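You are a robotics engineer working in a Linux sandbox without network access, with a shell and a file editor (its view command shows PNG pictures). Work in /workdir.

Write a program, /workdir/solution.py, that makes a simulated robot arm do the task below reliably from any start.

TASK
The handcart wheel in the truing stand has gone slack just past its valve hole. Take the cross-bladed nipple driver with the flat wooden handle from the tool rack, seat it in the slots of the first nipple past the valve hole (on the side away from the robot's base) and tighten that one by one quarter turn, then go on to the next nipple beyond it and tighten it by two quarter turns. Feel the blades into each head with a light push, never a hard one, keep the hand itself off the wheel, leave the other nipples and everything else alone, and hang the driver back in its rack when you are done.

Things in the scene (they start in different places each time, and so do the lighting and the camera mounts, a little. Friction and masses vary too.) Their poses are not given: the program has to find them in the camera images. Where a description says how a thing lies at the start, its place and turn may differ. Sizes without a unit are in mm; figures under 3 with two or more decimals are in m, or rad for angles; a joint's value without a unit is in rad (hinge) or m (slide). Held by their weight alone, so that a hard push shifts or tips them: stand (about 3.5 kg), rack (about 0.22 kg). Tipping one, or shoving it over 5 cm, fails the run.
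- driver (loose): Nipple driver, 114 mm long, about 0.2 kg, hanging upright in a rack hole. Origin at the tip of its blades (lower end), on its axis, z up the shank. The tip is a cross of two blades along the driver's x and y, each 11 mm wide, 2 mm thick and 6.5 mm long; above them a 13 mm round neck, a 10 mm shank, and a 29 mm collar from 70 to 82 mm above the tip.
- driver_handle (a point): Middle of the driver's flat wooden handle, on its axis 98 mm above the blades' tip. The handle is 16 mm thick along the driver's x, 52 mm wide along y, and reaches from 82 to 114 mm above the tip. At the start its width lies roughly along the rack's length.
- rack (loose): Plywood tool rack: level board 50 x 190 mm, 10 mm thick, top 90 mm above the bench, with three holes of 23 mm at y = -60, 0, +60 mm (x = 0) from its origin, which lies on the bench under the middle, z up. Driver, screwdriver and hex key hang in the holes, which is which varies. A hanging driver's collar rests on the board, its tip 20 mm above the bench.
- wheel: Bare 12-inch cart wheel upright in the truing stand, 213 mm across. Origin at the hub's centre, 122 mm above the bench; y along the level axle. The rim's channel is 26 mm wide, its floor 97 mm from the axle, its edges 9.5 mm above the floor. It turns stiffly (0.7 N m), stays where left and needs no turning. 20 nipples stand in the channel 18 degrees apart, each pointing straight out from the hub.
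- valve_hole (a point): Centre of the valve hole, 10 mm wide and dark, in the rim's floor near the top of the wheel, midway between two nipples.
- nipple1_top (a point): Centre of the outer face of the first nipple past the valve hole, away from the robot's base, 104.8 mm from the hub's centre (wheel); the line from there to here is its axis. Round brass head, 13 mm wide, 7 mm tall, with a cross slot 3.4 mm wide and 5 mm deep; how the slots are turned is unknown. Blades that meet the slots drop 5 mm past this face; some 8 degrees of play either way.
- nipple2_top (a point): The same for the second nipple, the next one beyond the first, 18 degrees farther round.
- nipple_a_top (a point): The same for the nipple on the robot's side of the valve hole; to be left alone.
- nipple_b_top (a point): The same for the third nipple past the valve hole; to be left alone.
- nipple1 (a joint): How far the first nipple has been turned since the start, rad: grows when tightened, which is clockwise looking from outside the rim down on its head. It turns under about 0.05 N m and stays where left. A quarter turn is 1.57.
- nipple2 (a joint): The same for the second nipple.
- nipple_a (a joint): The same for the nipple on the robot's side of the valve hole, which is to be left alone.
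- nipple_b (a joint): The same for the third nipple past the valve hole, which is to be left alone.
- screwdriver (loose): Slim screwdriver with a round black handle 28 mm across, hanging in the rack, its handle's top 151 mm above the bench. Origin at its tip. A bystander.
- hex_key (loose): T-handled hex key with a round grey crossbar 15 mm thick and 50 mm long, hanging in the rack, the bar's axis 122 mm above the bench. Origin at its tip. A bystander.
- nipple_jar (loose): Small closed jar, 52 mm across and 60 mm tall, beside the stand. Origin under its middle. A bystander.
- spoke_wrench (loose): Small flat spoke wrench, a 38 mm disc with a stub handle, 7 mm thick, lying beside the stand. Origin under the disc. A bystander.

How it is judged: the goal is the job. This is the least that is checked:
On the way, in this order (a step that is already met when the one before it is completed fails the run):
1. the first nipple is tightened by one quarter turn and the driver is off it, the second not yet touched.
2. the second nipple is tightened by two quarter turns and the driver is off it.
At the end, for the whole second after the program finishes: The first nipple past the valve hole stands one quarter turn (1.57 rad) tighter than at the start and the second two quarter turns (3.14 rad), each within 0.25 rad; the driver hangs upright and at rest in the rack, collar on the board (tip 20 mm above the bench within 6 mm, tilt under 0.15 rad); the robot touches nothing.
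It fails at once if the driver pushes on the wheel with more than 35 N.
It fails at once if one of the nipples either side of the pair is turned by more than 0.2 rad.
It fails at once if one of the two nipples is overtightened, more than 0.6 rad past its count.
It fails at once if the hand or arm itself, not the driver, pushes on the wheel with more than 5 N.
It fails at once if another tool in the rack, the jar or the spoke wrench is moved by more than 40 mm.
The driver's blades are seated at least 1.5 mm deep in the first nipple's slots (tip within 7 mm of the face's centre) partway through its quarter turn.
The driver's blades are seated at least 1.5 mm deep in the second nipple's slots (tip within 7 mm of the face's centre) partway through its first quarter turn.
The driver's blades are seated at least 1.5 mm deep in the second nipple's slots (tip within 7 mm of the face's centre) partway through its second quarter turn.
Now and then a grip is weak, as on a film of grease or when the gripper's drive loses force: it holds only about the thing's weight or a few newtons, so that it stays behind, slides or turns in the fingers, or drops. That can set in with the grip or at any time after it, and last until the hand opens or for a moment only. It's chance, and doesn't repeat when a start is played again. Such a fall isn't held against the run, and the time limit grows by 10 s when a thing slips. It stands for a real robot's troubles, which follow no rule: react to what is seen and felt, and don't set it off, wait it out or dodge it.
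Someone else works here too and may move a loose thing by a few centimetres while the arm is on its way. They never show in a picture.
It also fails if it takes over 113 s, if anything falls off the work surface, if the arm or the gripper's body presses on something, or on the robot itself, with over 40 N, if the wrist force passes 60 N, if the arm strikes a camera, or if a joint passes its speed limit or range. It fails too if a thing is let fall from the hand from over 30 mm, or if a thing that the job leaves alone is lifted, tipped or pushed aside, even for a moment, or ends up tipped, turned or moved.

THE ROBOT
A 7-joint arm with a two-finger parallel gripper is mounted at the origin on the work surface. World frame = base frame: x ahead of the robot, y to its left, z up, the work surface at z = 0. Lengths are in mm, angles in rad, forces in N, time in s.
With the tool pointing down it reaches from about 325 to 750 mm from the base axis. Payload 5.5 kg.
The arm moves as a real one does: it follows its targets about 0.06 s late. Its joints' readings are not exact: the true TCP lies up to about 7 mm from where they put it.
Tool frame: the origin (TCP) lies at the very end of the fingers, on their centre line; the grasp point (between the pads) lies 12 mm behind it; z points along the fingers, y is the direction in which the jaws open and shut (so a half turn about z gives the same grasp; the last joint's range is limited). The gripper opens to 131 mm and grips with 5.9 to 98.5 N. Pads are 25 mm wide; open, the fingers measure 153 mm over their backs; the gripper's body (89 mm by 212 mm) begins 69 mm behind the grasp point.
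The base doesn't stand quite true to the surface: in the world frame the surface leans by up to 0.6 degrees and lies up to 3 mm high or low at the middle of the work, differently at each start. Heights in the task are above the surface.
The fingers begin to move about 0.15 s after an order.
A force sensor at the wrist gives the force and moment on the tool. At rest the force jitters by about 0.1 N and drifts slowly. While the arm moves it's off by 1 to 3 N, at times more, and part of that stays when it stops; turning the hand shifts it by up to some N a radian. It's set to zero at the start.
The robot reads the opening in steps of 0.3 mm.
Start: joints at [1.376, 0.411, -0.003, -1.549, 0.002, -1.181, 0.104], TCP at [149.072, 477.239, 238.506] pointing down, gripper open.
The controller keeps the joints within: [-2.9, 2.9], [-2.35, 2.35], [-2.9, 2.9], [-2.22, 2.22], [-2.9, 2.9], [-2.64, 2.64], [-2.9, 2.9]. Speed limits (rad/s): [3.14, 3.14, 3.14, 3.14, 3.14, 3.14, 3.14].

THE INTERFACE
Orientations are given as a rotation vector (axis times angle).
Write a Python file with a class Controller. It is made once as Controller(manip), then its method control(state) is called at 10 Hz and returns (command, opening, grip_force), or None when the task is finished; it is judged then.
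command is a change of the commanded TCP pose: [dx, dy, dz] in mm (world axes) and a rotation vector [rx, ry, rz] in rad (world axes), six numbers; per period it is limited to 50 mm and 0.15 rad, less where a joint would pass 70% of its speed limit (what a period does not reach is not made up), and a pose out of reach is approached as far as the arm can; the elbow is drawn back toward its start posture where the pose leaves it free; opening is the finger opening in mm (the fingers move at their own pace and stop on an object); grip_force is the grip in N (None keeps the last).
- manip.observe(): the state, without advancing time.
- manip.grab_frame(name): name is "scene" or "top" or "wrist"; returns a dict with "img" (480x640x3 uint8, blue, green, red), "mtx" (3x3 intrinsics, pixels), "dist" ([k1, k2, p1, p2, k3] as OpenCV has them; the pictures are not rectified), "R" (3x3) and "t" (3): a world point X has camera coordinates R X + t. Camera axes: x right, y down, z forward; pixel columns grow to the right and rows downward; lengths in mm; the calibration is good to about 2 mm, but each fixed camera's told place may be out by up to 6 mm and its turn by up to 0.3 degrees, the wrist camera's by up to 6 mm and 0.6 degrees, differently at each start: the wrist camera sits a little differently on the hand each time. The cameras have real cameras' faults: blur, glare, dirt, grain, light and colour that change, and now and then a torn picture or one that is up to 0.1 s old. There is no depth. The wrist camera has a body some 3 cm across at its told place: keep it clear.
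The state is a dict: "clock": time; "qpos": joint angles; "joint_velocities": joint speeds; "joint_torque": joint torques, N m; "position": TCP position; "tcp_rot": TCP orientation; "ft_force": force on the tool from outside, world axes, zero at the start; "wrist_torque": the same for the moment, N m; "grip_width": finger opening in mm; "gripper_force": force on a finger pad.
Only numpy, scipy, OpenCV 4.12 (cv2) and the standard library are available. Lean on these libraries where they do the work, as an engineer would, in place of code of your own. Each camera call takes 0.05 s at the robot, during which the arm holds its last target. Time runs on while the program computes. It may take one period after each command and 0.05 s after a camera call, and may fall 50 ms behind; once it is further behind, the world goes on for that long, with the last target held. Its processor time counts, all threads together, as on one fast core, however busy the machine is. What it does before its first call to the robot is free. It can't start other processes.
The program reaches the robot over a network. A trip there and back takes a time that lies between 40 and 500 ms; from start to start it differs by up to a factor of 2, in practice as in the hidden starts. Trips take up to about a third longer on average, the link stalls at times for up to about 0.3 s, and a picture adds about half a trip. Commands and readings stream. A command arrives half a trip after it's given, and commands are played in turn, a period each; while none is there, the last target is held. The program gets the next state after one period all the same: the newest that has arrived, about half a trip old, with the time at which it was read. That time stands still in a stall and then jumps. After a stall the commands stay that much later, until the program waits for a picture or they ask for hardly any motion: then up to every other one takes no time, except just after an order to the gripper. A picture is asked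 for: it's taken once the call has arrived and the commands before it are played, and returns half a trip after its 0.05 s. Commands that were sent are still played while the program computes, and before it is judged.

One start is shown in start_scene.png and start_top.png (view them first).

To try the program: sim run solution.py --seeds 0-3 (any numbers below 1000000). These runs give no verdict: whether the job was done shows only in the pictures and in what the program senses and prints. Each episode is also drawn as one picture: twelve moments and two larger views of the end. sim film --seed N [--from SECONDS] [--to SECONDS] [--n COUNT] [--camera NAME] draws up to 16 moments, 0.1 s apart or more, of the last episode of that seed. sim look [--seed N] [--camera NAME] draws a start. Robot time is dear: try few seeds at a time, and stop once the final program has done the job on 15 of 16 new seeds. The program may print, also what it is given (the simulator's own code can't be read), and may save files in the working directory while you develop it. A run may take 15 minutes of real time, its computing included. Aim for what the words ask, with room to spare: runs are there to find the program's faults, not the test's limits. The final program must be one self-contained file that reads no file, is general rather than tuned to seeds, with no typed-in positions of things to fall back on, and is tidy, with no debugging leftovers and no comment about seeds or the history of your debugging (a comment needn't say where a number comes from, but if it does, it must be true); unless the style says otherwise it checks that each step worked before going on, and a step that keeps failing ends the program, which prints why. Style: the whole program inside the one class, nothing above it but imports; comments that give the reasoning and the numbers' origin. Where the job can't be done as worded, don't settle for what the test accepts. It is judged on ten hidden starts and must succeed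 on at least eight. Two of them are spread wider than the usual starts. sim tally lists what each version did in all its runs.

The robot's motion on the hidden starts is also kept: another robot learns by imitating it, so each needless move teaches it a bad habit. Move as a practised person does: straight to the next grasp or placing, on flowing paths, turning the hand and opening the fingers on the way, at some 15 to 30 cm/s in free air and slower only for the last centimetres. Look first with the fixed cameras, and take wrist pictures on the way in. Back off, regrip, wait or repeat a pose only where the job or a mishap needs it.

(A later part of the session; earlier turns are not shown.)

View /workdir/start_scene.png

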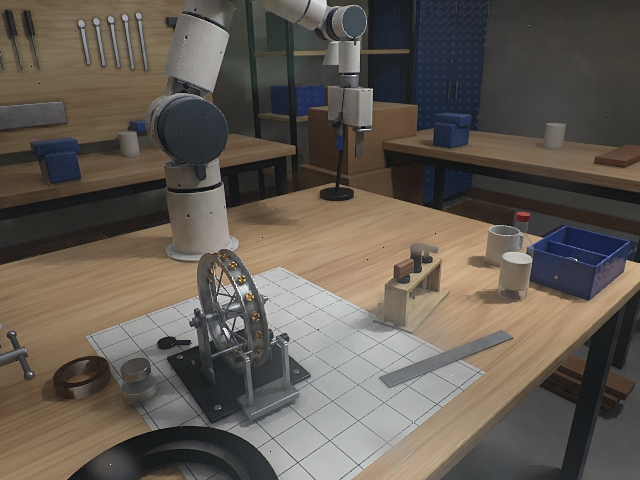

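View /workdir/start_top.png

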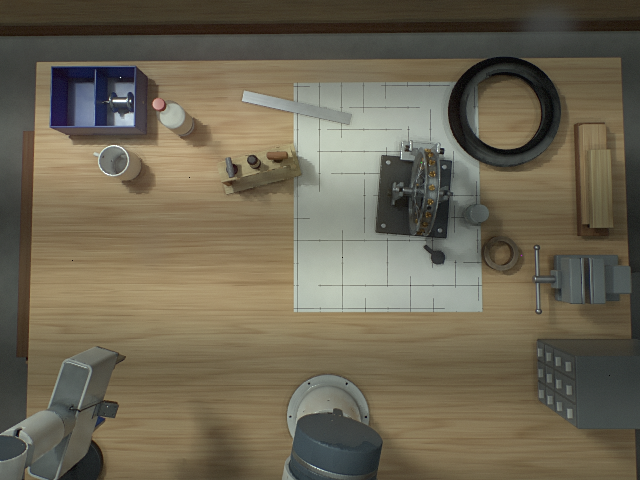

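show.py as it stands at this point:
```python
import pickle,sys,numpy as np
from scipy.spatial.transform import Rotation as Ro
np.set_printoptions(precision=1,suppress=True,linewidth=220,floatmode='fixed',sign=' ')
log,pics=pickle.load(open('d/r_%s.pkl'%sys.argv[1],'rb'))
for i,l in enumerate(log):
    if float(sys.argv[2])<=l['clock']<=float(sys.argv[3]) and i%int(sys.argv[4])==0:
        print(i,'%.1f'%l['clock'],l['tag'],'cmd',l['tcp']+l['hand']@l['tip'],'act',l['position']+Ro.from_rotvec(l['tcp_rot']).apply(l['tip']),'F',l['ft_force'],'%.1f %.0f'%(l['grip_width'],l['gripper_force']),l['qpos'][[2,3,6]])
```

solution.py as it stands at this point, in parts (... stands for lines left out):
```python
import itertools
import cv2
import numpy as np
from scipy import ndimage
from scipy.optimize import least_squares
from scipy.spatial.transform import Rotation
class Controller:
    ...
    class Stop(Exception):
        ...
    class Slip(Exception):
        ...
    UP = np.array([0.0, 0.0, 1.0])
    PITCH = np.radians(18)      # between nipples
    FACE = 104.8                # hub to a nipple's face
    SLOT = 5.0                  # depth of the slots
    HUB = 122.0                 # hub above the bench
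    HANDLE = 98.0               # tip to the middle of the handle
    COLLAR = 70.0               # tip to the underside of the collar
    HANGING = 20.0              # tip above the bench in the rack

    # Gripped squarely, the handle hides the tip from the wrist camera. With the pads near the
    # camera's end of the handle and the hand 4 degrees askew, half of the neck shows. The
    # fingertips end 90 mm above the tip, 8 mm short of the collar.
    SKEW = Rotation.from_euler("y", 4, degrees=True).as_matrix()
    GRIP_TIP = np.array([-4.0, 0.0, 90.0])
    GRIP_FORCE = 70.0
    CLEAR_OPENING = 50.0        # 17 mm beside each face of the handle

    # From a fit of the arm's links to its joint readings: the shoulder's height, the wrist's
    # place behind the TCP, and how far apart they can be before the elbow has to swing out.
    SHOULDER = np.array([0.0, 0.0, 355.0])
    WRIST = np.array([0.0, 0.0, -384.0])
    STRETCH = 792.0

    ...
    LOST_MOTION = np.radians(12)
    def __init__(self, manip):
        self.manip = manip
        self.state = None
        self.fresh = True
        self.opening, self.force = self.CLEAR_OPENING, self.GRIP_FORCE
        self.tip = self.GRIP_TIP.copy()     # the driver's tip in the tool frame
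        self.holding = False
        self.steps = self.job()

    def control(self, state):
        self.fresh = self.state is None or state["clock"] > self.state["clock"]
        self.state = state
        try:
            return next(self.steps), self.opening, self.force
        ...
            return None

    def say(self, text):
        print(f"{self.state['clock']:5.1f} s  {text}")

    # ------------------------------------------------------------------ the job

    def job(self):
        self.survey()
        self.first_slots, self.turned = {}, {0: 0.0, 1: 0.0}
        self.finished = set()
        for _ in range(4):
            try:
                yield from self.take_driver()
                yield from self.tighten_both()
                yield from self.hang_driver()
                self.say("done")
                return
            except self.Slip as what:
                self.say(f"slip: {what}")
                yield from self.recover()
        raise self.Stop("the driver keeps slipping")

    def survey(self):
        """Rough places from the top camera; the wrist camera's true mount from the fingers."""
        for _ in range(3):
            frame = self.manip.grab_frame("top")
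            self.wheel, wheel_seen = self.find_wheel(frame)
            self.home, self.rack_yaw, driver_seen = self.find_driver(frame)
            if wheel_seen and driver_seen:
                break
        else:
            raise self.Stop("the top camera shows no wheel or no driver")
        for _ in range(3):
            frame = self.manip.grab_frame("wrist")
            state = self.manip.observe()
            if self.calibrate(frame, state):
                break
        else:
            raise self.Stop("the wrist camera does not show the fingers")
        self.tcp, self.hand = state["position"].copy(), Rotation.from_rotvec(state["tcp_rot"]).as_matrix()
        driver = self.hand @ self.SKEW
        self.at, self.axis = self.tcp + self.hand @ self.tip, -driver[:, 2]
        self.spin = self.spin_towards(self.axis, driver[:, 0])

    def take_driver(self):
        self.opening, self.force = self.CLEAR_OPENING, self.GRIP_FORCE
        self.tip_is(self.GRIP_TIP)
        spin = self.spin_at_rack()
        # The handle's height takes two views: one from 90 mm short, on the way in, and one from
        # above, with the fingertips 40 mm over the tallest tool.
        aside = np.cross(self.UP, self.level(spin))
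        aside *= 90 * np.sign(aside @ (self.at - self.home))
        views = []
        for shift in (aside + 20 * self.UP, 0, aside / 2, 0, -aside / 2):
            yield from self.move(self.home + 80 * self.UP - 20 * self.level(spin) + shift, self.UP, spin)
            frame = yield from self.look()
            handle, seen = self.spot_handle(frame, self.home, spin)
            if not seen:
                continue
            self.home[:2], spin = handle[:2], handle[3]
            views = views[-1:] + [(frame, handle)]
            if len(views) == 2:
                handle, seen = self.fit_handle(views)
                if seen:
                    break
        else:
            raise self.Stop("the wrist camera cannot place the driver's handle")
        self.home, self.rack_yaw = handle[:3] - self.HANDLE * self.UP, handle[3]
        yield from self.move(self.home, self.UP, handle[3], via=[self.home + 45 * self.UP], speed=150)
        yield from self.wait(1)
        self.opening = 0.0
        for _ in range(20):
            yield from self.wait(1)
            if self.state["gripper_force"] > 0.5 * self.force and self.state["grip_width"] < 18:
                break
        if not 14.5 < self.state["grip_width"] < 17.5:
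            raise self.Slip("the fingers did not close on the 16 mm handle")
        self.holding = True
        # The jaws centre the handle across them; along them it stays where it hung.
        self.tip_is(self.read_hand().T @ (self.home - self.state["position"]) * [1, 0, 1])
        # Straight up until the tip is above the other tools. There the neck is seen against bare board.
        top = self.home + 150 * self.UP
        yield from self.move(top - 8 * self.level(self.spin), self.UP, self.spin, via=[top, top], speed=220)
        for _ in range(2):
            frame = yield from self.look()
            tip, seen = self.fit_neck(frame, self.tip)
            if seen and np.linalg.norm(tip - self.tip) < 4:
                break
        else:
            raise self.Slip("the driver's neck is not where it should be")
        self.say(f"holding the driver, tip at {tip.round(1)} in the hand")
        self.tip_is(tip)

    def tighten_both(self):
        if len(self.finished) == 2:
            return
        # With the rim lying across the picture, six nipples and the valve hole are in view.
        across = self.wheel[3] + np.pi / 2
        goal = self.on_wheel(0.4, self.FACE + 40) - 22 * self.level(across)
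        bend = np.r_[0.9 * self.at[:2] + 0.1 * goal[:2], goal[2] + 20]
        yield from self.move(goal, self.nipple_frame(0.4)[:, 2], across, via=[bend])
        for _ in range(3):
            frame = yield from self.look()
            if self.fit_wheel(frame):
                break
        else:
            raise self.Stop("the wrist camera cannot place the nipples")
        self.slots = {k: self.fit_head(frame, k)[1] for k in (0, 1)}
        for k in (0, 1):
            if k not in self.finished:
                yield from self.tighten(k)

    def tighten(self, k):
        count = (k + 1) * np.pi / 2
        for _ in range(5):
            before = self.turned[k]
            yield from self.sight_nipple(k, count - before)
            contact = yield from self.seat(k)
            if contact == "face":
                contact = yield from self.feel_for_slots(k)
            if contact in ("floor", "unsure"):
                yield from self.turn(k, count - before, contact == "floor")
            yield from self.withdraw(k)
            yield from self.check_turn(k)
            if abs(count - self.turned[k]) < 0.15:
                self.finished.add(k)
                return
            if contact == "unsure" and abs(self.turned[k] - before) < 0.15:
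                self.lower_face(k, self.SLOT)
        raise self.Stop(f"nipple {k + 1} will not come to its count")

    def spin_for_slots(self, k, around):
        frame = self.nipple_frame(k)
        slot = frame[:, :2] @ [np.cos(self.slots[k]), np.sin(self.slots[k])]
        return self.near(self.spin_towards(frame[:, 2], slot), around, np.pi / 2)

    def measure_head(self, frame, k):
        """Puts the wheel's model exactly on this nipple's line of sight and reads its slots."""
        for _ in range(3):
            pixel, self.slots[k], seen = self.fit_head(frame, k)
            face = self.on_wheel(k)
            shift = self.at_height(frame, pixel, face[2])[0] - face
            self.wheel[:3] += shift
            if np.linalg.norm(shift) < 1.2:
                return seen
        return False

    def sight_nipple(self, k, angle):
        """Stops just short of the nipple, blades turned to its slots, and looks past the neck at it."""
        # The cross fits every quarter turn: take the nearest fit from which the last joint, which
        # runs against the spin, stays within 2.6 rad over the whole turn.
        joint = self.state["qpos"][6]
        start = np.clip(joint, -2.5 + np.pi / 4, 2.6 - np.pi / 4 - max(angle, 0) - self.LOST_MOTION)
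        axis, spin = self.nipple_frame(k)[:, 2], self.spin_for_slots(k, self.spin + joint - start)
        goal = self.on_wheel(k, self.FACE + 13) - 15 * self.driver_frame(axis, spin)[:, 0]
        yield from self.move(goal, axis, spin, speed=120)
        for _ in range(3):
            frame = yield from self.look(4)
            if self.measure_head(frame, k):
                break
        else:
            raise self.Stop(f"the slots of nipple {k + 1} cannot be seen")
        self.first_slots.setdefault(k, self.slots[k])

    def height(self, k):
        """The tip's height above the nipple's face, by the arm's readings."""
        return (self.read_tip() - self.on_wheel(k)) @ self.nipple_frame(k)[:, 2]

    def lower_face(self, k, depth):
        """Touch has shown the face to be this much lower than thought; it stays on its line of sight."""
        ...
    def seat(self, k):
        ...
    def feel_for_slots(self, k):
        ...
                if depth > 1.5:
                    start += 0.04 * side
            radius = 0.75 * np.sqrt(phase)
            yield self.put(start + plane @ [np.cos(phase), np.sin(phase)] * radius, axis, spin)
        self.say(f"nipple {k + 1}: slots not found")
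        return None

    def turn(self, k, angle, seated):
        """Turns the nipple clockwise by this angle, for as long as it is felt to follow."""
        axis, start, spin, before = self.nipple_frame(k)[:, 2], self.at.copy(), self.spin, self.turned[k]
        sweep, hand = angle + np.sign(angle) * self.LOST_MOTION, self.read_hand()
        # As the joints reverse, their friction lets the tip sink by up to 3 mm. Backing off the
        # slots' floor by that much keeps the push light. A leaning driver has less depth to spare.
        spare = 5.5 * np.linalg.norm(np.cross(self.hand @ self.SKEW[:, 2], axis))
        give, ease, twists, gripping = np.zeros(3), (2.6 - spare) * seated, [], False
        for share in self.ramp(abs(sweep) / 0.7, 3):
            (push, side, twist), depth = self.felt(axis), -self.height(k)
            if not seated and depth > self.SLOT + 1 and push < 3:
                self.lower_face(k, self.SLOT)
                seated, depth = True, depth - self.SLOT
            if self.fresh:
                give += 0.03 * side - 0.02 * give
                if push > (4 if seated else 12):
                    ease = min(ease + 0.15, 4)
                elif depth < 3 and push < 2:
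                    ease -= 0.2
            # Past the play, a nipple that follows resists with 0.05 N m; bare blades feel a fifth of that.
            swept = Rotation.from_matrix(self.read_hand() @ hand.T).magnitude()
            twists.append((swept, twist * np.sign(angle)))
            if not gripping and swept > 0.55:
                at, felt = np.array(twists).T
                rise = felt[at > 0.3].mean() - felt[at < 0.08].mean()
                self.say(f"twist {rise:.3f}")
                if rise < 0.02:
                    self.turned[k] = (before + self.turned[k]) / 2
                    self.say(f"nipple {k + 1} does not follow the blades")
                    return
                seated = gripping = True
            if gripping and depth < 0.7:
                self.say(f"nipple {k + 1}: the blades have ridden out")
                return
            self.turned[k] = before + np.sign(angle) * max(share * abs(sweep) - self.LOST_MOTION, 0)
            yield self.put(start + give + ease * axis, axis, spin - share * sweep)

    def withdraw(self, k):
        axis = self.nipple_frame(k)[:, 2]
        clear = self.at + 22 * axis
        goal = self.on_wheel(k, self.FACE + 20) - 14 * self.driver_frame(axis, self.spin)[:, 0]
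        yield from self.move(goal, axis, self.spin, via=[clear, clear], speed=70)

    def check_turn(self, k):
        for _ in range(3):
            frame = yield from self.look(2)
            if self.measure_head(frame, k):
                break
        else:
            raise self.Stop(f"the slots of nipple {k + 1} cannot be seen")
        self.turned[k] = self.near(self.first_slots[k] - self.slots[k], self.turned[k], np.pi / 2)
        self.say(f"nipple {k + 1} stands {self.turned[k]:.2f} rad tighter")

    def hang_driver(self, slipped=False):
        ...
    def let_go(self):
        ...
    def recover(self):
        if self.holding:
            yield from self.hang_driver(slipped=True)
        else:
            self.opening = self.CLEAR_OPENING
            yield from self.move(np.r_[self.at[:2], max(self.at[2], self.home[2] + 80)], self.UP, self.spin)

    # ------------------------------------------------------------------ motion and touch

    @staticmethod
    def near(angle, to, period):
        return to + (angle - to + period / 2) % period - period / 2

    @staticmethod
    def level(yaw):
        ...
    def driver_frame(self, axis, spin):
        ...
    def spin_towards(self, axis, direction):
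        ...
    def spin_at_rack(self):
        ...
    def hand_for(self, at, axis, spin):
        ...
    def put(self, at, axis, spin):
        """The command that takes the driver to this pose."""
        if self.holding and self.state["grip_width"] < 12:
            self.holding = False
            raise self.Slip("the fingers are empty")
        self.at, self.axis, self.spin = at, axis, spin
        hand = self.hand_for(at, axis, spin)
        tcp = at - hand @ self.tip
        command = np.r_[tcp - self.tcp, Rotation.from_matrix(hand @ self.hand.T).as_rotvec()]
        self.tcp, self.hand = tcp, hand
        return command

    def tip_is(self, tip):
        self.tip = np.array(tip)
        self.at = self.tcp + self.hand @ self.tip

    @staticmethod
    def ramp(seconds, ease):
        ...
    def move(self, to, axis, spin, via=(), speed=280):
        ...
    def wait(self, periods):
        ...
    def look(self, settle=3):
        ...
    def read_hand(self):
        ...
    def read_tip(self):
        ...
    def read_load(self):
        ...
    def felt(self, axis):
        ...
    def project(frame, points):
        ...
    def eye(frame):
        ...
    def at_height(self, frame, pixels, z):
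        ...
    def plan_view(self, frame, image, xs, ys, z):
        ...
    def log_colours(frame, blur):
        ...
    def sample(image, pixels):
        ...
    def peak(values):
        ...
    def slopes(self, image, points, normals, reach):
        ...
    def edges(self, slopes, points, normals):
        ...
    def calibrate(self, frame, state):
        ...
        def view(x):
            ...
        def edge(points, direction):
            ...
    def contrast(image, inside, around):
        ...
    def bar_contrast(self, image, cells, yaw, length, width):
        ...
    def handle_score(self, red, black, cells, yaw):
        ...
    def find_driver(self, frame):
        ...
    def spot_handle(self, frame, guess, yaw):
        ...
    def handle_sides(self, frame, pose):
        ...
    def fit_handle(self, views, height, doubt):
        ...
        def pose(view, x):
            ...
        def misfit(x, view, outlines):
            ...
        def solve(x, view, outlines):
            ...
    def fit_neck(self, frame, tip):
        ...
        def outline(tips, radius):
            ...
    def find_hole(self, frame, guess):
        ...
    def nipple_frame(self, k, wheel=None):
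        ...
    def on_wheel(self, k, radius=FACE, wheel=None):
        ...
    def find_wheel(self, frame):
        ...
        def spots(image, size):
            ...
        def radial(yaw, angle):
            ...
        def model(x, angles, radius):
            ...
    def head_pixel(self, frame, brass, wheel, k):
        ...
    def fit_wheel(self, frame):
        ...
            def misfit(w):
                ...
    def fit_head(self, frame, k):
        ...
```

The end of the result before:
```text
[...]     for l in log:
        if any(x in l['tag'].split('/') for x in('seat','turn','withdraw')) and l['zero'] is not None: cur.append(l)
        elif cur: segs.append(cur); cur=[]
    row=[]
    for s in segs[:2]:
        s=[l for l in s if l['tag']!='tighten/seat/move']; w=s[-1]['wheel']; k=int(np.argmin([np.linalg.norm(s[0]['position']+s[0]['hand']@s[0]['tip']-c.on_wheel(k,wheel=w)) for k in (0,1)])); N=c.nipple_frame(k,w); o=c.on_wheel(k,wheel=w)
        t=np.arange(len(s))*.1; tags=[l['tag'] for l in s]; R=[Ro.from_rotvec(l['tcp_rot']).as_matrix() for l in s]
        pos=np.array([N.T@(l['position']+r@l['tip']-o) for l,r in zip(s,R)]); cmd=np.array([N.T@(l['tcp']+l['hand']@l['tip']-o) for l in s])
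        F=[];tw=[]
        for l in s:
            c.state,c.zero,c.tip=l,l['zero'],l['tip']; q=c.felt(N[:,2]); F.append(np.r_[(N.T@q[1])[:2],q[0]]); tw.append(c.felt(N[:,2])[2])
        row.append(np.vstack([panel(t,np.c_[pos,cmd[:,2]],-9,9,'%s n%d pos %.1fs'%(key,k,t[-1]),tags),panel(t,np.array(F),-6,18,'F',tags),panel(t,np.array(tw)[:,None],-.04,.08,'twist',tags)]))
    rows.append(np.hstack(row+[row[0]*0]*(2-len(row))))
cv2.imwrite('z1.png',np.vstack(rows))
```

```bash
cd /workdir && cat -n solution.py | sed -n '668,765p'; sim tally
```

```text
   668	        return np.array([xs[i], ys[j], height, yaws[k]]), scores.max() > 0.35
   669	
   670	    def handle_sides(self, frame, pose):
   671	        """Pixels and outward normals along the two long edges of the handle's silhouette."""
   672	        box = Rotation.from_euler("z", pose[3]).as_matrix()
   673	        eye = box.T @ (self.eye(frame) - pose[:3])
   674	        bevel = 4.0     # its edges look rounded to about this radius
   675	        side = np.repeat([-1, 1], 12)
   676	        upper = np.where(side * eye[1] < 8, 1, -1)
   677	        core = np.c_[np.tile(np.linspace(-17, 17, 12), 2), side * (8 - bevel), upper * (16 - bevel)]
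   678	        out = np.cross(core - eye, [1, 0, 0])
   679	        out *= (side * np.sign(out[:, 1]) / np.linalg.norm(out, axis=1))[:, None]
   680	        on, off = (self.project(frame, (core + r * out) @ box.T + pose[:3]) for r in (bevel, bevel + 1))
   681	        return on, (off - on) / np.linalg.norm(off - on, axis=1, keepdims=True)
   682	
   683	    def fit_handle(self, views, height, doubt):
   684	        """Refines the spotted handle from its long edges, and tells whether the views agree on it.
   685	
   686	        The height is a guess, good to about doubt mm. The handle's ends are often lost in shadow,
   687	        so lengthwise it stays where it was spotted in the last view.
   688	        """
   689	        def pose(view, x):
   690	            frame, spotted = view
   691	            middle = self.at_height(frame, self.project(frame, spotted[:3]), x[1])[0]
   692	            return np.r_[middle + x[0] * self.level(spotted[3] + np.pi / 2), x[2]]
   693	
   694	        def misfit(x, view, outlines):
   695	            # In dim light the rounded edges fade and the handle looks thinner, by x[3] pixels.
   696	            rows = [((self.handle_sides(f, pose(view, x))[0] - seen) * n).sum(1) - x[3] for f, seen, n in outlines]
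   697	            return np.concatenate(rows + [[(x[1] - height) / doubt, x[3] / 10]])
   698	
   699	        def solve(x, view, outlines):
   700	            return least_squares(misfit, x, args=(view, outlines), loss="soft_l1", f_scale=0.7, x_scale=[1, 3, 0.03, 1])
   701	
   702	        outlines = []
   703	        for view in views:
   704	            b, g, r = self.log_colours(view[0], 0.5)
   705	            x = np.array([0, height, view[1][3], 0])
   706	            for reach in (8, 5):
   707	                points, normals = self.handle_sides(view[0], pose(view, x))
   708	                slopes = 0.3 * np.abs(self.slopes(r, points, normals, reach)) - self.slopes(r - g, points, normals, reach)
   709	                outline = (view[0], self.edges(slopes, points, normals), normals)
   710	                x = solve(x, view, [outline]).x
   711	            outlines.append(outline)
   712	        fit = solve(x, views[-1], outlines)
   713	        handle, first = pose(views[-1], fit.x), pose(views[0], fit.x)
   714	        apart = np.linalg.norm(handle[:2] - first[:2])
   715	        self.say(f"handle {handle.round(2)} {fit.x.round(2)} res {np.median(np.abs(fit.fun)):.1f} apart {apart:.1f}")
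   716	        return handle, apart < 8 and abs(handle[2] - height) < 14 and np.median(np.abs(fit.fun)) < 2.5
   717	
   718	    def fit_neck(self, frame, tip):
   719	        """The tip in the tool frame, from the arc of the grey neck against wood."""
   720	        arc = np.radians(np.r_[-70:-19:10, 20:71:10])       # a blade sticks out in the middle
   721	        ring = np.c_[np.cos(arc), np.sin(arc), 0 * arc]
   722	
   723	        def outline(tips, radius):
   724	            points = tips[..., None, :] + (radius * ring - [0, 0, 6.5]) @ self.SKEW.T
   725	            return self.project(frame, points @ frame["hand"].T + frame["tcp"])
   726	
   727	        b, g, r = self.log_colours(frame, 0.6)
   728	        wood = r + g - 1.3 * b
   729	        tips = tip + np.mgrid[-5:5.1:0.4, -3:3.1:0.4, 0:1].reshape(3, -1).T
   730	        score = np.tanh((self.sample(wood, outline(tips, 7.6)) - self.sample(wood, outline(tips, 5.2))) / 0.25).mean(1)
   731	        tip = tips[score.argmax()]
   732	        points = outline(tip, 6.4)
   733	        normals = outline(tip, 7.4) - points
   734	        normals /= np.linalg.norm(normals, axis=1, keepdims=True)
   735	        light = frame["img"][..., 1:].astype(np.float32).sum(2)
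   736	        seen = self.edges(np.abs(self.slopes(light, points, normals, 2.0)), points, normals)
   737	        fit = least_squares(lambda x: ((outline(np.r_[x, tip[2]], 6.4) - seen) * normals).sum(1),
   738	                            tip[:2], loss="soft_l1", f_scale=0.3)
   739	        self.say(f"neck {score.max():.2f} {np.median(np.abs(fit.fun)):.2f} {fit.x.round(2)} from {self.tip.round(2)}")
   740	        return np.r_[fit.x, tip[2]], score.max() > 0.3 and np.median(np.abs(fit.fun)) < 0.5
   741	
   742	    def find_hole(self, frame, guess):
   743	        """The 23 mm circle on the board whose edge runs round it all the way, whatever shows through it."""
   744	        step = 0.7
   745	        xs, ys = guess[:2, None] + np.arange(-70, 70, step)
   746	        board = self.plan_view(frame, self.log_colours(frame, 0.7)[1], xs, ys, guess[2])
   747	        dy, dx = (cv2.Sobel(board, -1, *d) / 8 for d in ((1, 0), (0, 1)))
   748	        score = np.zeros_like(board)
   749	        for angle in np.linspace(0, 2 * np.pi, 36, endpoint=False):
   750	            c, s = np.cos(angle), np.sin(angle)
   751	            radial, tangential = np.abs(dx * c + dy * s), np.abs(dy * c - dx * s)
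   752	            round_edge = (radial - tangential) / (radial + tangential + 0.015)
   753	            score += np.roll(round_edge, np.round(-11.5 / step * np.array([c, s])).astype(int), (0, 1)) / 36
   754	        score = cv2.GaussianBlur(score, (0, 0), 0.8)
   755	        i, j = np.unravel_index(score.argmax(), score.shape)
   756	        self.say(f"hole score {score.max():.2f}")
   757	        return np.array([xs[i], ys[j], guess[2]]), score.max() > 0.17
   758	
   759	    # ------------------------------------------------------------------ seeing the wheel
   760	
   761	    def nipple_frame(self, k, wheel=None):
   762	        """Axes of nipple k (0: the first past the valve hole): x along the rim, z out from the hub.
   763	
   764	        A wheel is its hub's x, y, z, its yaw, and the first nipple's angle from the top.
   765	        """
version 1, probe.py: 12 runs, on seeds 0-11; peak wrist force 1 N, highest fall 0 mm, largest shift of a thing to be left alone 0 mm
version 2, ex1.py: 1 runs, on seeds 0; peak wrist force 5 N, highest fall 0 mm, largest shift of a thing to be left alone 0 mm
version 3, ex2.py: 4 runs, on seeds 0-3; peak wrist force 25 N, highest fall 3 mm, largest shift of a thing to be left alone 626 mm
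version 4, ex3.py: 3 runs, on seeds 2-4; peak wrist force 4 N, highest fall 0 mm, largest shift of a thing to be left alone 0 mm
version 5, ex4.py: 3 runs, on seeds 2-4; peak wrist force 12 N, highest fall 0 mm, largest shift of a thing to be left alone 0 mm
version 6, dev.py: 4 runs, on seeds 0-3; peak wrist force 25 N, highest fall 0 mm, largest shift of a thing to be left alone 0 mm
version 7, dev.py: 8 runs, on seeds 2-9; peak wrist force 66 N, highest fall 0 mm, largest shift of a thing to be left alone 3 mm
The program as it stands hasn't run.
```

```bash
cd /workdir && sed -i 's/for reach in (8, 5):/for reach in (10, 7, 5):/' solution.py && cat > th.py <<'E'
import pickle,sys,numpy as np,glob
from solution import Controller as C
np.set_printoptions(precision=2,suppress=True,linewidth=200)
c=C(None); c.state={'clock':0}
for key in [2550,2641,9442,3971,6844,8044,2359,100,6168,408]:
    log,pics=pickle.load(open('d/r_%s.pkl'%key,'rb'))
    ps=[p for p in pics if p['where'].startswith('take_driver')]
    print(key,[p['where'] for p in pics][2:], )
    views=[]
    spin=log[ps[1]['i']-1]['spin']
    for p in ps[:2]:
        h,ok=c.spot_handle(p,p['home'],spin); views.append((p,h)); print('  spot',h,ok)
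    print('  ',c.fit_handle(views,118,10), 'old',ps[2]['home'])
    print('  ',c.fit_handle(views[1:],ps[2]['home'][2]+98,0.3))
E
python3 th.py
```

```text
2550 ['take_driver/look/look/wait', 'take_driver/look/look/wait', 'take_driver/look/look/wait', 'look/look/wait', 'tighten/sight_nipple/look/look/wait', 'tighten/check_turn/look/look/wait', 'tighten/sight_nipple/look/look/wait', 'tighten/check_turn/look/look/wait', 'hang_driver/look/look/wait', 'hang_driver/look/look/wait']
  spot [661.5  261.   118.     1.43] True
  spot [666.5  261.5  118.     1.54] True
  0.0 s  handle [666.19 260.76 115.48   1.44] [  0.44 115.48   1.44   1.01] res 0.4 apart 4.1
   (array([666.19, 260.76, 115.48,   1.44]), np.True_) old [666.2  260.1   17.26]
  0.0 s  handle [665.95 260.7  115.26   1.43] [  0.69 115.26   1.43   0.19] res 0.7 apart 0.0
   (array([665.95, 260.7 , 115.26,   1.43]), np.True_)
2641 ['take_driver/look/look/wait', 'take_driver/look/look/wait', 'take_driver/look/look/wait', 'take_driver/look/look/wait', 'take_driver/look/look/wait', 'look/look/wait', 'tighten/sight_nipple/look/look/wait', 'tighten/check_turn/look/look/wait', 'tighten/sight_nipple/look/look/wait', 'tighten/check_turn/look/look/wait', 'hang_driver/look/look/wait', 'hang_driver/look/look/wait']
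  spot [486.   230.5  118.     1.43] True
  spot [489.5  229.5  118.     1.54] True
  0.0 s  handle [489.   228.39 114.24   1.51] [  0.59 114.24   1.51   0.91] res 0.6 apart 2.4
   (array([489.  , 228.39, 114.24,   1.51]), np.True_) old [489.02 228.21  16.03]
  0.0 s  handle [489.08 228.32 114.03   1.47] [  0.51 114.03   1.47   0.1 ] res 0.8 apart 0.0
   (array([489.08, 228.32, 114.03,   1.47]), np.True_)
9442 ['take_driver/look/look/wait', 'take_driver/look/look/wait', 'take_driver/look/look/wait', 'look/look/wait', 'tighten/sight_nipple/look/look/wait', 'tighten/check_turn/look/look/wait', 'tighten/sight_nipple/look/look/wait', 'tighten/check_turn/look/look/wait', 'hang_driver/look/look/wait', 'hang_driver/look/look/wait']
  spot [520.5  257.5  118.     1.12] True
  spot [522.5  255.   118.     1.01] True
  0.0 s  handle [521.69 254.83 115.98   1.05] [  0.84 115.98   1.05   1.12] res 0.8 apart 2.6
   (array([521.69, 254.83, 115.98,   1.05]), np.True_) old [522.46 256.3   18.19]
  0.0 s  handle [521.66 254.91 116.19   1.04] [  0.88 116.19   1.04   0.11] res 0.4 apart 0.0
   (array([521.66, 254.91, 116.19,   1.04]), np.True_)
3971 ['take_driver/look/look/wait', 'take_driver/look/look/wait', 'take_driver/look/look/wait', 'look/look/wait', 'tighten/sight_nipple/look/look/wait', 'tighten/check_turn/look/look/wait', 'tighten/sight_nipple/look/look/wait', 'tighten/check_turn/look/look/wait', 'hang_driver/look/look/wait', 'hang_driver/look/look/wait']
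  spot [582.   71.5 118.    1.5] True
  spot [584.    69.   118.     1.29] True
  0.0 s  handle [583.35  67.64 112.21   1.36] [  1.02 112.21   1.36   1.69] res 0.4 apart 2.1
   (array([583.35,  67.64, 112.21,   1.36]), np.True_) old [583.58  68.47  14.52]
  0.0 s  handle [583.16  67.78 112.52   1.35] [  1.21 112.52   1.35   0.92] res 0.7 apart 0.0
   (array([583.16,  67.78, 112.52,   1.35]), np.True_)
6844 ['take_driver/look/look/wait', 'take_driver/look/look/wait', 'take_driver/look/look/wait', 'take_driver/look/look/wait', 'look/look/wait', 'tighten/sight_nipple/look/look/wait', 'tighten/check_turn/look/look/wait', 'tighten/sight_nipple/look/look/wait', 'tighten/check_turn/look/look/wait', 'hang_driver/look/look/wait', 'hang_driver/look/look/wait']
  spot [494.5  332.5  118.     1.29] True
  spot [496.5  330.   118.     1.29] True
  0.0 s  handle [495.86 329.73 116.39   1.33] [  0.67 116.39   1.33   1.55] res 0.4 apart 2.8
   (array([495.86, 329.73, 116.39,   1.33]), np.True_) old [494.87 325.96  18.47]
  0.0 s  handle [495.63 329.82 116.47   1.31] [  0.91 116.47   1.31   0.11] res 1.0 apart 0.0
   (array([495.63, 329.82, 116.47,   1.31]), np.True_)
Traceback (most recent call last):
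  File "/workdir/th.py", line 6, in <module>
    log,pics=pickle.load(open('d/r_%s.pkl'%key,'rb'))
                         ~~~~^^^^^^^^^^^^^^^^^^^^^^^
FileNotFoundError: [Errno 2] No such file or directory: 'd/r_8044.pkl'
```

```bash
cd /workdir && ls d/r_*; sed -i 's/8044,2359,//' th.py; python3 th.py | tail -21
```

```text
d/r_100.pkl
d/r_2550.pkl
d/r_2641.pkl
d/r_3971.pkl
d/r_408.pkl
d/r_6168.pkl
d/r_6844.pkl
d/r_9442.pkl
100 ['take_driver/look/look/wait', 'take_driver/look/look/wait', 'take_driver/look/look/wait', 'look/look/wait', 'tighten/sight_nipple/look/look/wait', 'tighten/check_turn/look/look/wait', 'tighten/sight_nipple/look/look/wait', 'tighten/check_turn/look/look/wait', 'hang_driver/look/look/wait', 'hang_driver/look/look/wait']
  spot [441.   215.5  118.     1.43] True
  spot [446.   214.5  118.     1.75] True
  0.0 s  handle [445.67 214.12 116.9    1.66] [  0.38 116.9    1.66   1.38] res 0.5 apart 4.8
   (array([445.67, 214.12, 116.9 ,   1.66]), np.True_) old [445.62 214.56  18.76]
  0.0 s  handle [445.72 214.09 116.76   1.66] [  0.34 116.76   1.66   0.21] res 1.3 apart 0.0
   (array([445.72, 214.09, 116.76,   1.66]), np.True_)
6168 ['take_driver/look/look/wait', 'take_driver/look/look/wait', 'take_driver/look/look/wait', 'look/look/wait', 'tighten/sight_nipple/look/look/wait', 'tighten/check_turn/look/look/wait', 'tighten/sight_nipple/look/look/wait', 'tighten/check_turn/look/look/wait', 'hang_driver/look/look/wait', 'hang_driver/look/look/wait']
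  spot [569.5 109.5 118.    1.5] True
  spot [570.  107.  118.    1.4] True
  0.0 s  handle [569.46 106.06 114.48   1.35] [  0.7  114.48   1.35   1.28] res 0.5 apart 2.4
   (array([569.46, 106.06, 114.48,   1.35]), np.True_) old [569.03 103.19  16.38]
  0.0 s  handle [569.26 106.06 114.38   1.36] [  0.9  114.38   1.36   0.62] res 0.5 apart 0.0
   (array([569.26, 106.06, 114.38,   1.36]), np.True_)
408 ['take_driver/look/look/wait', 'take_driver/look/look/wait', 'take_driver/look/look/wait', 'look/look/wait', 'tighten/sight_nipple/look/look/wait', 'tighten/check_turn/look/look/wait', 'tighten/sight_nipple/look/look/wait', 'tighten/check_turn/look/look/wait', 'hang_driver/look/look/wait', 'hang_driver/look/look/wait']
  spot [574.   153.5  118.     1.78] True
  spot [574.5  152.5  118.     1.78] True
  0.0 s  handle [575.33 151.38 113.37   1.73] [ -0.21 113.37   1.73   0.91] res 0.6 apart 1.1
   (array([575.33, 151.38, 113.37,   1.73]), np.True_) old [575.13 153.22  14.98]
  0.0 s  handle [575.34 151.28 112.98   1.73] [ -0.17 112.98   1.73   0.24] res 0.5 apart 0.0
   (array([575.34, 151.28, 112.98,   1.73]), np.True_)
```

```bash
cd /workdir && cp solution.py v2_mid.py && cat > edit.py <<'E'
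s=open('solution.py').read()
def between(a,b,new):
    global s
    i=s.index(a); j=s.index(b,i); s=s[:i]+new+s[j:]
def rep(a,b):
    global s
    assert s.count(a)==1,(a,s.count(a)); s=s.replace(a,b)

rep('''    GRIP_FORCE = 70.0
''','''    GRIP_FORCE = 70.0
    SOFT_FORCE = 12.0           # carries the driver, but lets it slide if the blades hit the rack
''')
rep('''        self.holding = False
        self.steps = self.job()
''','''        self.holding = False
        self.weak = None                    # weak grip readings in a row; None while no firm grip is due
        self.zero = np.zeros(6)             # the wrist sensor's reading with nothing touched
        self.height_known = False           # whether the rack's height has been measured
        self.slots, self.first_slots = {}, {}
        self.turned, self.finished = [0.0, 0.0], set()
        self.steps = self.job()
''')
between('    def job(self):','    def survey(self):','''    def job(self):
        self.survey()
        for slips in range(5):
            try:
                if slips:
                    yield from self.recover()
                if len(self.finished) < 2:
                    yield from self.take_driver()
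                    yield from self.tighten_both()
                    yield from self.hang_driver()
                self.say("done")
                return
            except self.Slip as what:
                self.say(what)
        raise self.Stop("five grips in a row have failed")

''')
between('    def take_driver(self):','    def tighten_both(self):','''    def over_rack(self, spin):
        """Where the wrist camera sees the handle, with the fingertips some 40 mm over the tallest tool."""
        return self.home + 80 * self.UP - 20 * self.level(spin)

    def locate_driver(self):
        """Sets home, the tip of the hanging driver, from wrist pictures taken on the way in."""
        spin = self.spin_at_rack()
        # The handle's height takes two views, the first from 90 mm short. After that one is enough.
        aside = np.cross(self.UP, self.level(spin))
        aside *= 90 * np.sign(aside @ (self.at - self.home))
        shifts = (0, 0, aside / 4) if self.height_known else (aside + 20 * self.UP, 0, aside / 2, 0, -aside / 2)
        views = []
        for shift in shifts:
            yield from self.move(self.over_rack(spin) + shift, self.UP, spin)
            frame = yield from self.look()
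            handle, seen = self.spot_handle(frame, self.home, spin)
            if not seen:
                continue
            self.home[:2], spin = handle[:2], handle[3]
            views = views[-1:] + [(frame, handle)]
            if self.height_known:
                handle, seen = self.fit_handle(views[-1:], handle[2], 0.3)
            elif np.linalg.norm(self.eye(views[0][0]) - self.eye(frame)) > 35:
                handle, seen = self.fit_handle(views, handle[2], 10)
            else:
                continue
            if seen:
                self.home, self.rack_yaw, self.height_known = handle[:3] - self.HANDLE * self.UP, handle[3], True
                return
        raise self.Stop("the wrist camera cannot place the driver's handle")

    def take_driver(self):
        self.opening, self.force = self.CLEAR_OPENING, self.GRIP_FORCE
        self.tip_is(self.GRIP_TIP)
        yield from self.locate_driver()
        yield from self.move(self.home, self.UP, self.rack_yaw, via=[self.home + 45 * self.UP], speed=150)
        yield from self.wait(1)
        self.opening = 0.0
        for _ in range(20):
            yield from self.wait(1)
            if self.state["gripper_force"] > 0.5 * self.force and self.state["grip_width"] < 18:
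                break
        else:
            raise self.Slip("the grip does not build up")
        if not 14.5 < self.state["grip_width"] < 17.5:
            raise self.Slip("the fingers did not close on the 16 mm handle")
        self.holding, self.weak = True, 0
        # The jaws centre the handle across them; along them it stays where it hung.
        self.tip_is(self.read_hand().T @ (self.home - self.state["position"]) * [1, 0, 1])
        top = self.home + 150 * self.UP
        yield from self.move(self.over_hole(self.spin), self.UP, self.spin, via=[top, top], speed=220)
        for _ in range(2):
            if self.measure_tip((yield from self.look())):
                break
        else:
            self.say("the neck does not show, so the slots may have to be felt for")

    def over_hole(self, spin, back=8):
        """The tip 19 mm above the tallest tool. From here the neck shows against bare board, beside the hole."""
        return self.home + 150 * self.UP - back * self.level(spin)

    def measure_tip(self, frame):
        tip, seen = self.fit_neck(frame, self.tip)
        if seen:
            self.tip_is(tip)
        return seen

''')
rep('''        if len(self.finished) == 2:
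            return
''','')
between('    def tighten(self, k):','    def spin_for_slots','''    def tighten(self, k):
        # The pictures read the slots to about 0.05 rad, so 0.15 by picture is inside the 0.25 allowed.
        count, tolerance = (k + 1) * np.pi / 2, 0.15
        for _ in range(3):
            yield from self.sight_nipple(k, count - self.turned[k])
            if abs(count - self.turned[k]) > tolerance:
                contact, followed = (yield from self.seat(k)), False
                if contact == "face":
                    contact = yield from self.feel_for_slots(k)
                if contact:
                    followed = yield from self.turn(k, count - self.turned[k])
                yield from self.withdraw(k)
                if contact == "unsure" and not followed:
                    self.lower_face(k, self.SLOT)       # so it was the face that the blades had touched
                yield from self.read_nipple(k, 2)
                self.say(f"nipple {k + 1} stands {self.turned[k]:.2f} rad tighter")
            if abs(count - self.turned[k]) <= tolerance:
                self.finished.add(k)
                return
        raise self.Slip(f"nipple {k + 1} will not come to its count; the driver may have moved in the fingers")

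''')
between('    def measure_head(self','    def sight_nipple','''    def read_nipple(self, k, settle):
        """Puts the wheel's model exactly on this nipple's line of sight and reads how far it has turned."""
        for _ in range(3):
            frame = yield from self.look(settle)
            for _ in range(3):
                pixel, slots, seen = self.fit_head(frame, k)
                face = self.on_wheel(k)
                shift = self.at_height(frame, pixel, face[2])[0] - face
                self.wheel[:3] += shift
                # The fit searches only 2 mm around the model, so a larger shift is fitted again.
                if np.linalg.norm(shift) < 1.2:
                    break
            if seen and np.linalg.norm(shift) < 1.2:
                # The cross looks the same every quarter turn; the hand's own turn tells which one it is.
                self.slots[k] = slots
                self.turned[k] = self.near(self.first_slots.setdefault(k, slots) - slots, self.turned[k], np.pi / 2)
                return
        raise self.Stop(f"the slots of nipple {k + 1} cannot be seen")

''')
between('''        for _ in range(3):
            frame = yield from self.look(4)''','    def height(self','''        yield from self.read_nipple(k, 4)

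''')
between('    def turn(self, k','    def withdraw','''    def turn(self, k, angle):
        """Turns the nipple clockwise by this angle, and tells whether it was felt to follow."""
        axis, start, spin, before = self.nipple_frame(k)[:, 2], self.at.copy(), self.spin, self.turned[k]
        sweep, hand = angle + np.sign(angle) * self.LOST_MOTION, self.read_hand()
        # As the joints reverse, their friction lets the tip sink by up to 3 mm. Backing off the
        # slots' floor by nearly that much keeps the push light. A leaning driver has less depth to spare.
        spare = 5.5 * np.linalg.norm(np.cross(self.hand @ self.SKEW[:, 2], axis))
        give, ease, twists, follows = np.zeros(3), 2.6 - spare, [], None
        for share in self.ramp(abs(sweep) / 0.7, 3):
            (push, side, twist), depth = self.felt(axis), -self.height(k)
            if self.fresh:
                give += 0.03 * side - 0.02 * give
                if push > 4:
                    ease = min(ease + 0.15, 4)
                elif depth < 3 and push < 2:
                    ease -= 0.2
            # Past the play, a nipple that follows resists with 0.05 N m; bare blades feel a fifth of that.
            swept = Rotation.from_matrix(self.read_hand() @ hand.T).magnitude()
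            twists.append((swept, twist * np.sign(angle)))
            if follows is None and swept > 0.55:
                at, felt = np.array(twists).T
                follows = felt[at > 0.3].mean() - felt[at < 0.08].mean() > 0.02
                self.say(f"twist {felt[at > 0.3].mean() - felt[at < 0.08].mean():.3f}")
                if not follows:
                    self.turned[k] = (before + self.turned[k]) / 2      # leaves the picture free to say either
                    self.say(f"nipple {k + 1} does not follow the blades")
                    return False
            if follows and depth < 0.7:
                self.say(f"nipple {k + 1}: the blades have ridden out")
                break
            self.turned[k] = before + np.sign(angle) * max(share * abs(sweep) - self.LOST_MOTION, 0)
            yield self.put(start + give + ease * axis, axis, spin - share * sweep)
        return True

''')
between('    def check_turn(self','    # ------------------------------------------------------------------ motion','''    def hang_driver(self, slid=0.0):
        """Hangs the driver in its hole; it may have slid out of the fingers by up to slid mm."""
        spin = self.spin_at_rack()
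        for back in (8, 8, 40, 8):
            goal = self.over_hole(spin, back)
            far = np.linalg.norm(goal[:2] - self.at[:2]) > 60
            bend = np.r_[0.9 * goal[:2] + 0.1 * self.at[:2], self.at[2] + 45]
            yield from self.move(goal, self.UP, spin, via=[bend] if far else [])
            frame = yield from self.look()
            hole, seen = self.find_hole(frame, self.home + self.COLLAR * self.UP)
            if not seen:
                continue
            self.say(f"hole {(hole - self.home).round(1)}")
            self.home[:2] = hole[:2]
            self.measure_tip(frame)
            # The neck has 5 mm to spare in the hole and a fast arm strays by 3, so the blades pass
            # the board's face slowly, steered by the readings.
            self.force, self.weak = self.SOFT_FORCE, None
            above = self.home + 135 * self.UP
            yield from self.move(self.home + (self.COLLAR + 12 + slid) * self.UP, self.UP, spin, via=[above], speed=180)
            if not (yield from self.feel_down(self.COLLAR - 5, 1.5, 5.0, aim=self.COLLAR + 4 + slid)):
                yield from self.set_down(slid)
                return
            self.say("the blades have met the board")
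            slid = 8.0
        raise self.Stop("the driver cannot be brought into the rack's free hole")

    def feel_down(self, until, step, limit, aim=None):
        """Lowers the tip by step per period to this height above home, and tells whether a push stopped it.

        It goes below the height aim only once the readings have it within 1.5 mm of the hole's axis.
        """
        at, idle, waited = self.at.copy(), [], 0
        while self.read_tip()[2] > self.home[2] + until and at[2] > self.home[2] + until - 12:
            # The sensor is zeroed once the late readings show the slow motion too.
            caught_up = self.read_tip()[2] - at[2] < 4 + 6 * step
            if len(idle) < 3:
                idle += [self.read_load()] * int(caught_up)
                self.zero = np.median(idle, axis=0) if idle else self.read_load()
            if self.felt(self.UP)[0] > limit:
                return True
            error = (self.home - self.read_tip()) * [1, 1, 0]
            if self.fresh and caught_up:
                at += 0.12 * np.clip(error, -3, 3)
            on_axis = caught_up and np.linalg.norm(error) < 1.5
            if aim and not on_axis and waited < 20 and 0 <= at[2] - self.home[2] - aim < step:
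                waited += 1
            elif self.fresh:
                at[2] -= step
            yield self.put(at.copy(), self.UP, self.spin)
        return False

    def set_down(self, slid):
        """With the shank in the hole: down until the collar is felt on the board, then lets go."""
        self.force, self.weak = self.SOFT_FORCE, None
        near = min(self.at[2], self.home[2] + 4 + slid)
        yield from self.move(np.r_[self.at[:2], near], self.UP, self.spin, speed=150)
        # A driver that has slid into the fingers, by the 8 mm to its collar at most, lands that much later.
        yield from self.feel_down(-10, 1.0 if slid else 0.5, 3.0)
        yield from self.let_go()

    def let_go(self):
        """Opens the fingers, leaves upward, and checks that the driver hangs in its hole."""
        self.holding, self.opening = False, self.CLEAR_OPENING
        for _ in range(20):
            yield from self.wait(1)
            if self.state["grip_width"] > 22:
                break
        goal = self.over_rack(self.spin)
        up = np.r_[self.at[:2], max(self.at[2], goal[2] - 30)]
        yield from self.move(goal, self.UP, self.spin, via=[up], speed=200)
        for _ in range(2):
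            handle, seen = self.spot_handle((yield from self.look(1)), self.home, self.spin)
            if seen:
                return
        raise self.Stop("the driver does not hang in the rack")

    def recover(self):
        """Gets the driver back into the rack, the one place where it can be gripped afresh."""
        self.weak = None
        yield from self.wait(6)     # until the readings show where things have come to rest
        self.holding = self.holding and self.state["grip_width"] > 12
        at_rack = np.linalg.norm(self.at[:2] - self.home[:2]) < 15
        if not self.holding:
            if not at_rack:
                raise self.Stop("the driver has been dropped away from the rack")
            yield from self.let_go()
        elif at_rack and self.at[2] < self.home[2] + self.COLLAR - 10:
            yield from self.set_down(24)    # the pads overlap the handle by 24 mm
        else:
            if np.linalg.norm(self.at - self.wheel[:3]) < self.FACE + 20:
                yield from self.move(self.at + 30 * self.axis, self.axis, self.spin, speed=70)
            yield from self.hang_driver(24)

''')
between('''        if self.holding and self.state["grip_width"] < 12:''','        self.at, self.axis, self.spin = at','''        self.watch_grip()
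''')
rep('''    def tip_is(self, tip):''','''    def watch_grip(self):
        if self.holding and self.state["grip_width"] < 12:
            self.holding = False
            raise self.Slip("the fingers are empty")
        if self.weak is not None and self.fresh:
            self.weak = self.weak + 1 if self.state["gripper_force"] < 0.3 * self.GRIP_FORCE else 0
            if self.weak == 2:
                raise self.Slip("the grip has gone weak")

    def tip_is(self, tip):''')
rep('np.mgrid[-5:5.1:0.4, -3:3.1:0.4, 0:1]','np.mgrid[-6:6.1:0.4, -3:3.1:0.4, 0:1]')
rep("np.median(np.abs(fit.fun)) < 2.5","np.median(np.abs(fit.fun)) < 1.7")
open('solution.py','w').write(s)
E
python3 edit.py && python3 mkdev.py && cat > tn.py <<'E'
import pickle,sys,numpy as np,glob
from solution import Controller as C
np.set_printoptions(precision=2,suppress=True,linewidth=200)
c=C(None); c.state={'clock':0}
for f in sorted(glob.glob('d/r_*.pkl')):
    log,pics=pickle.load(open(f,'rb'))
    p=[p for p in pics if p['where'].startswith('hang')][0]
    c.tip=p['tip']; c.fit_neck(p,p['tip'])
    g=np.array([l['gripper_force'] for l in log if l['tag'].startswith('tighten')]); print(f,g.min(),g.max())
E
python3 tn.py
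```

```text
  0.0 s  neck 0.93 0.09 [-5.08 -0.25] from [-5.13 -0.41 89.88]
d/r_100.pkl 69.96204614639282 70.1415753364563
  0.0 s  neck 0.74 0.10 [-3.72 -0.69] from [-3.36 -0.85 89.21]
d/r_2550.pkl 69.88868594169617 69.97714877128601
  0.0 s  neck 0.80 0.16 [-6.57 -0.38] from [-6.55 -0.45 90.14]
d/r_2641.pkl 69.96089458465576 70.02340793609619
  0.0 s  neck 0.93 0.23 [-2.55 -0.07] from [-2.61 -0.02 88.54]
d/r_3971.pkl 69.7526478767395 69.88610029220581
  0.0 s  neck 0.96 0.13 [-4.22 -0.46] from [-4.18 -0.56 89.56]
d/r_408.pkl 69.94159698486328 70.00600576400757
  0.0 s  neck 0.96 0.09 [-0.07 -0.33] from [-0.15 -0.46 88.75]
d/r_6168.pkl 69.86816167831421 69.98884677886963
  0.0 s  neck 0.11 0.34 [0.41 2.02] from [-0.95 -0.17 89.24]
d/r_6844.pkl 69.98607516288757 70.07291436195374
  0.0 s  neck 0.80 0.11 [-3.99  0.19] from [-3.97  0.17 88.19]
d/r_9442.pkl 69.95144248008728 70.01309394836426
```

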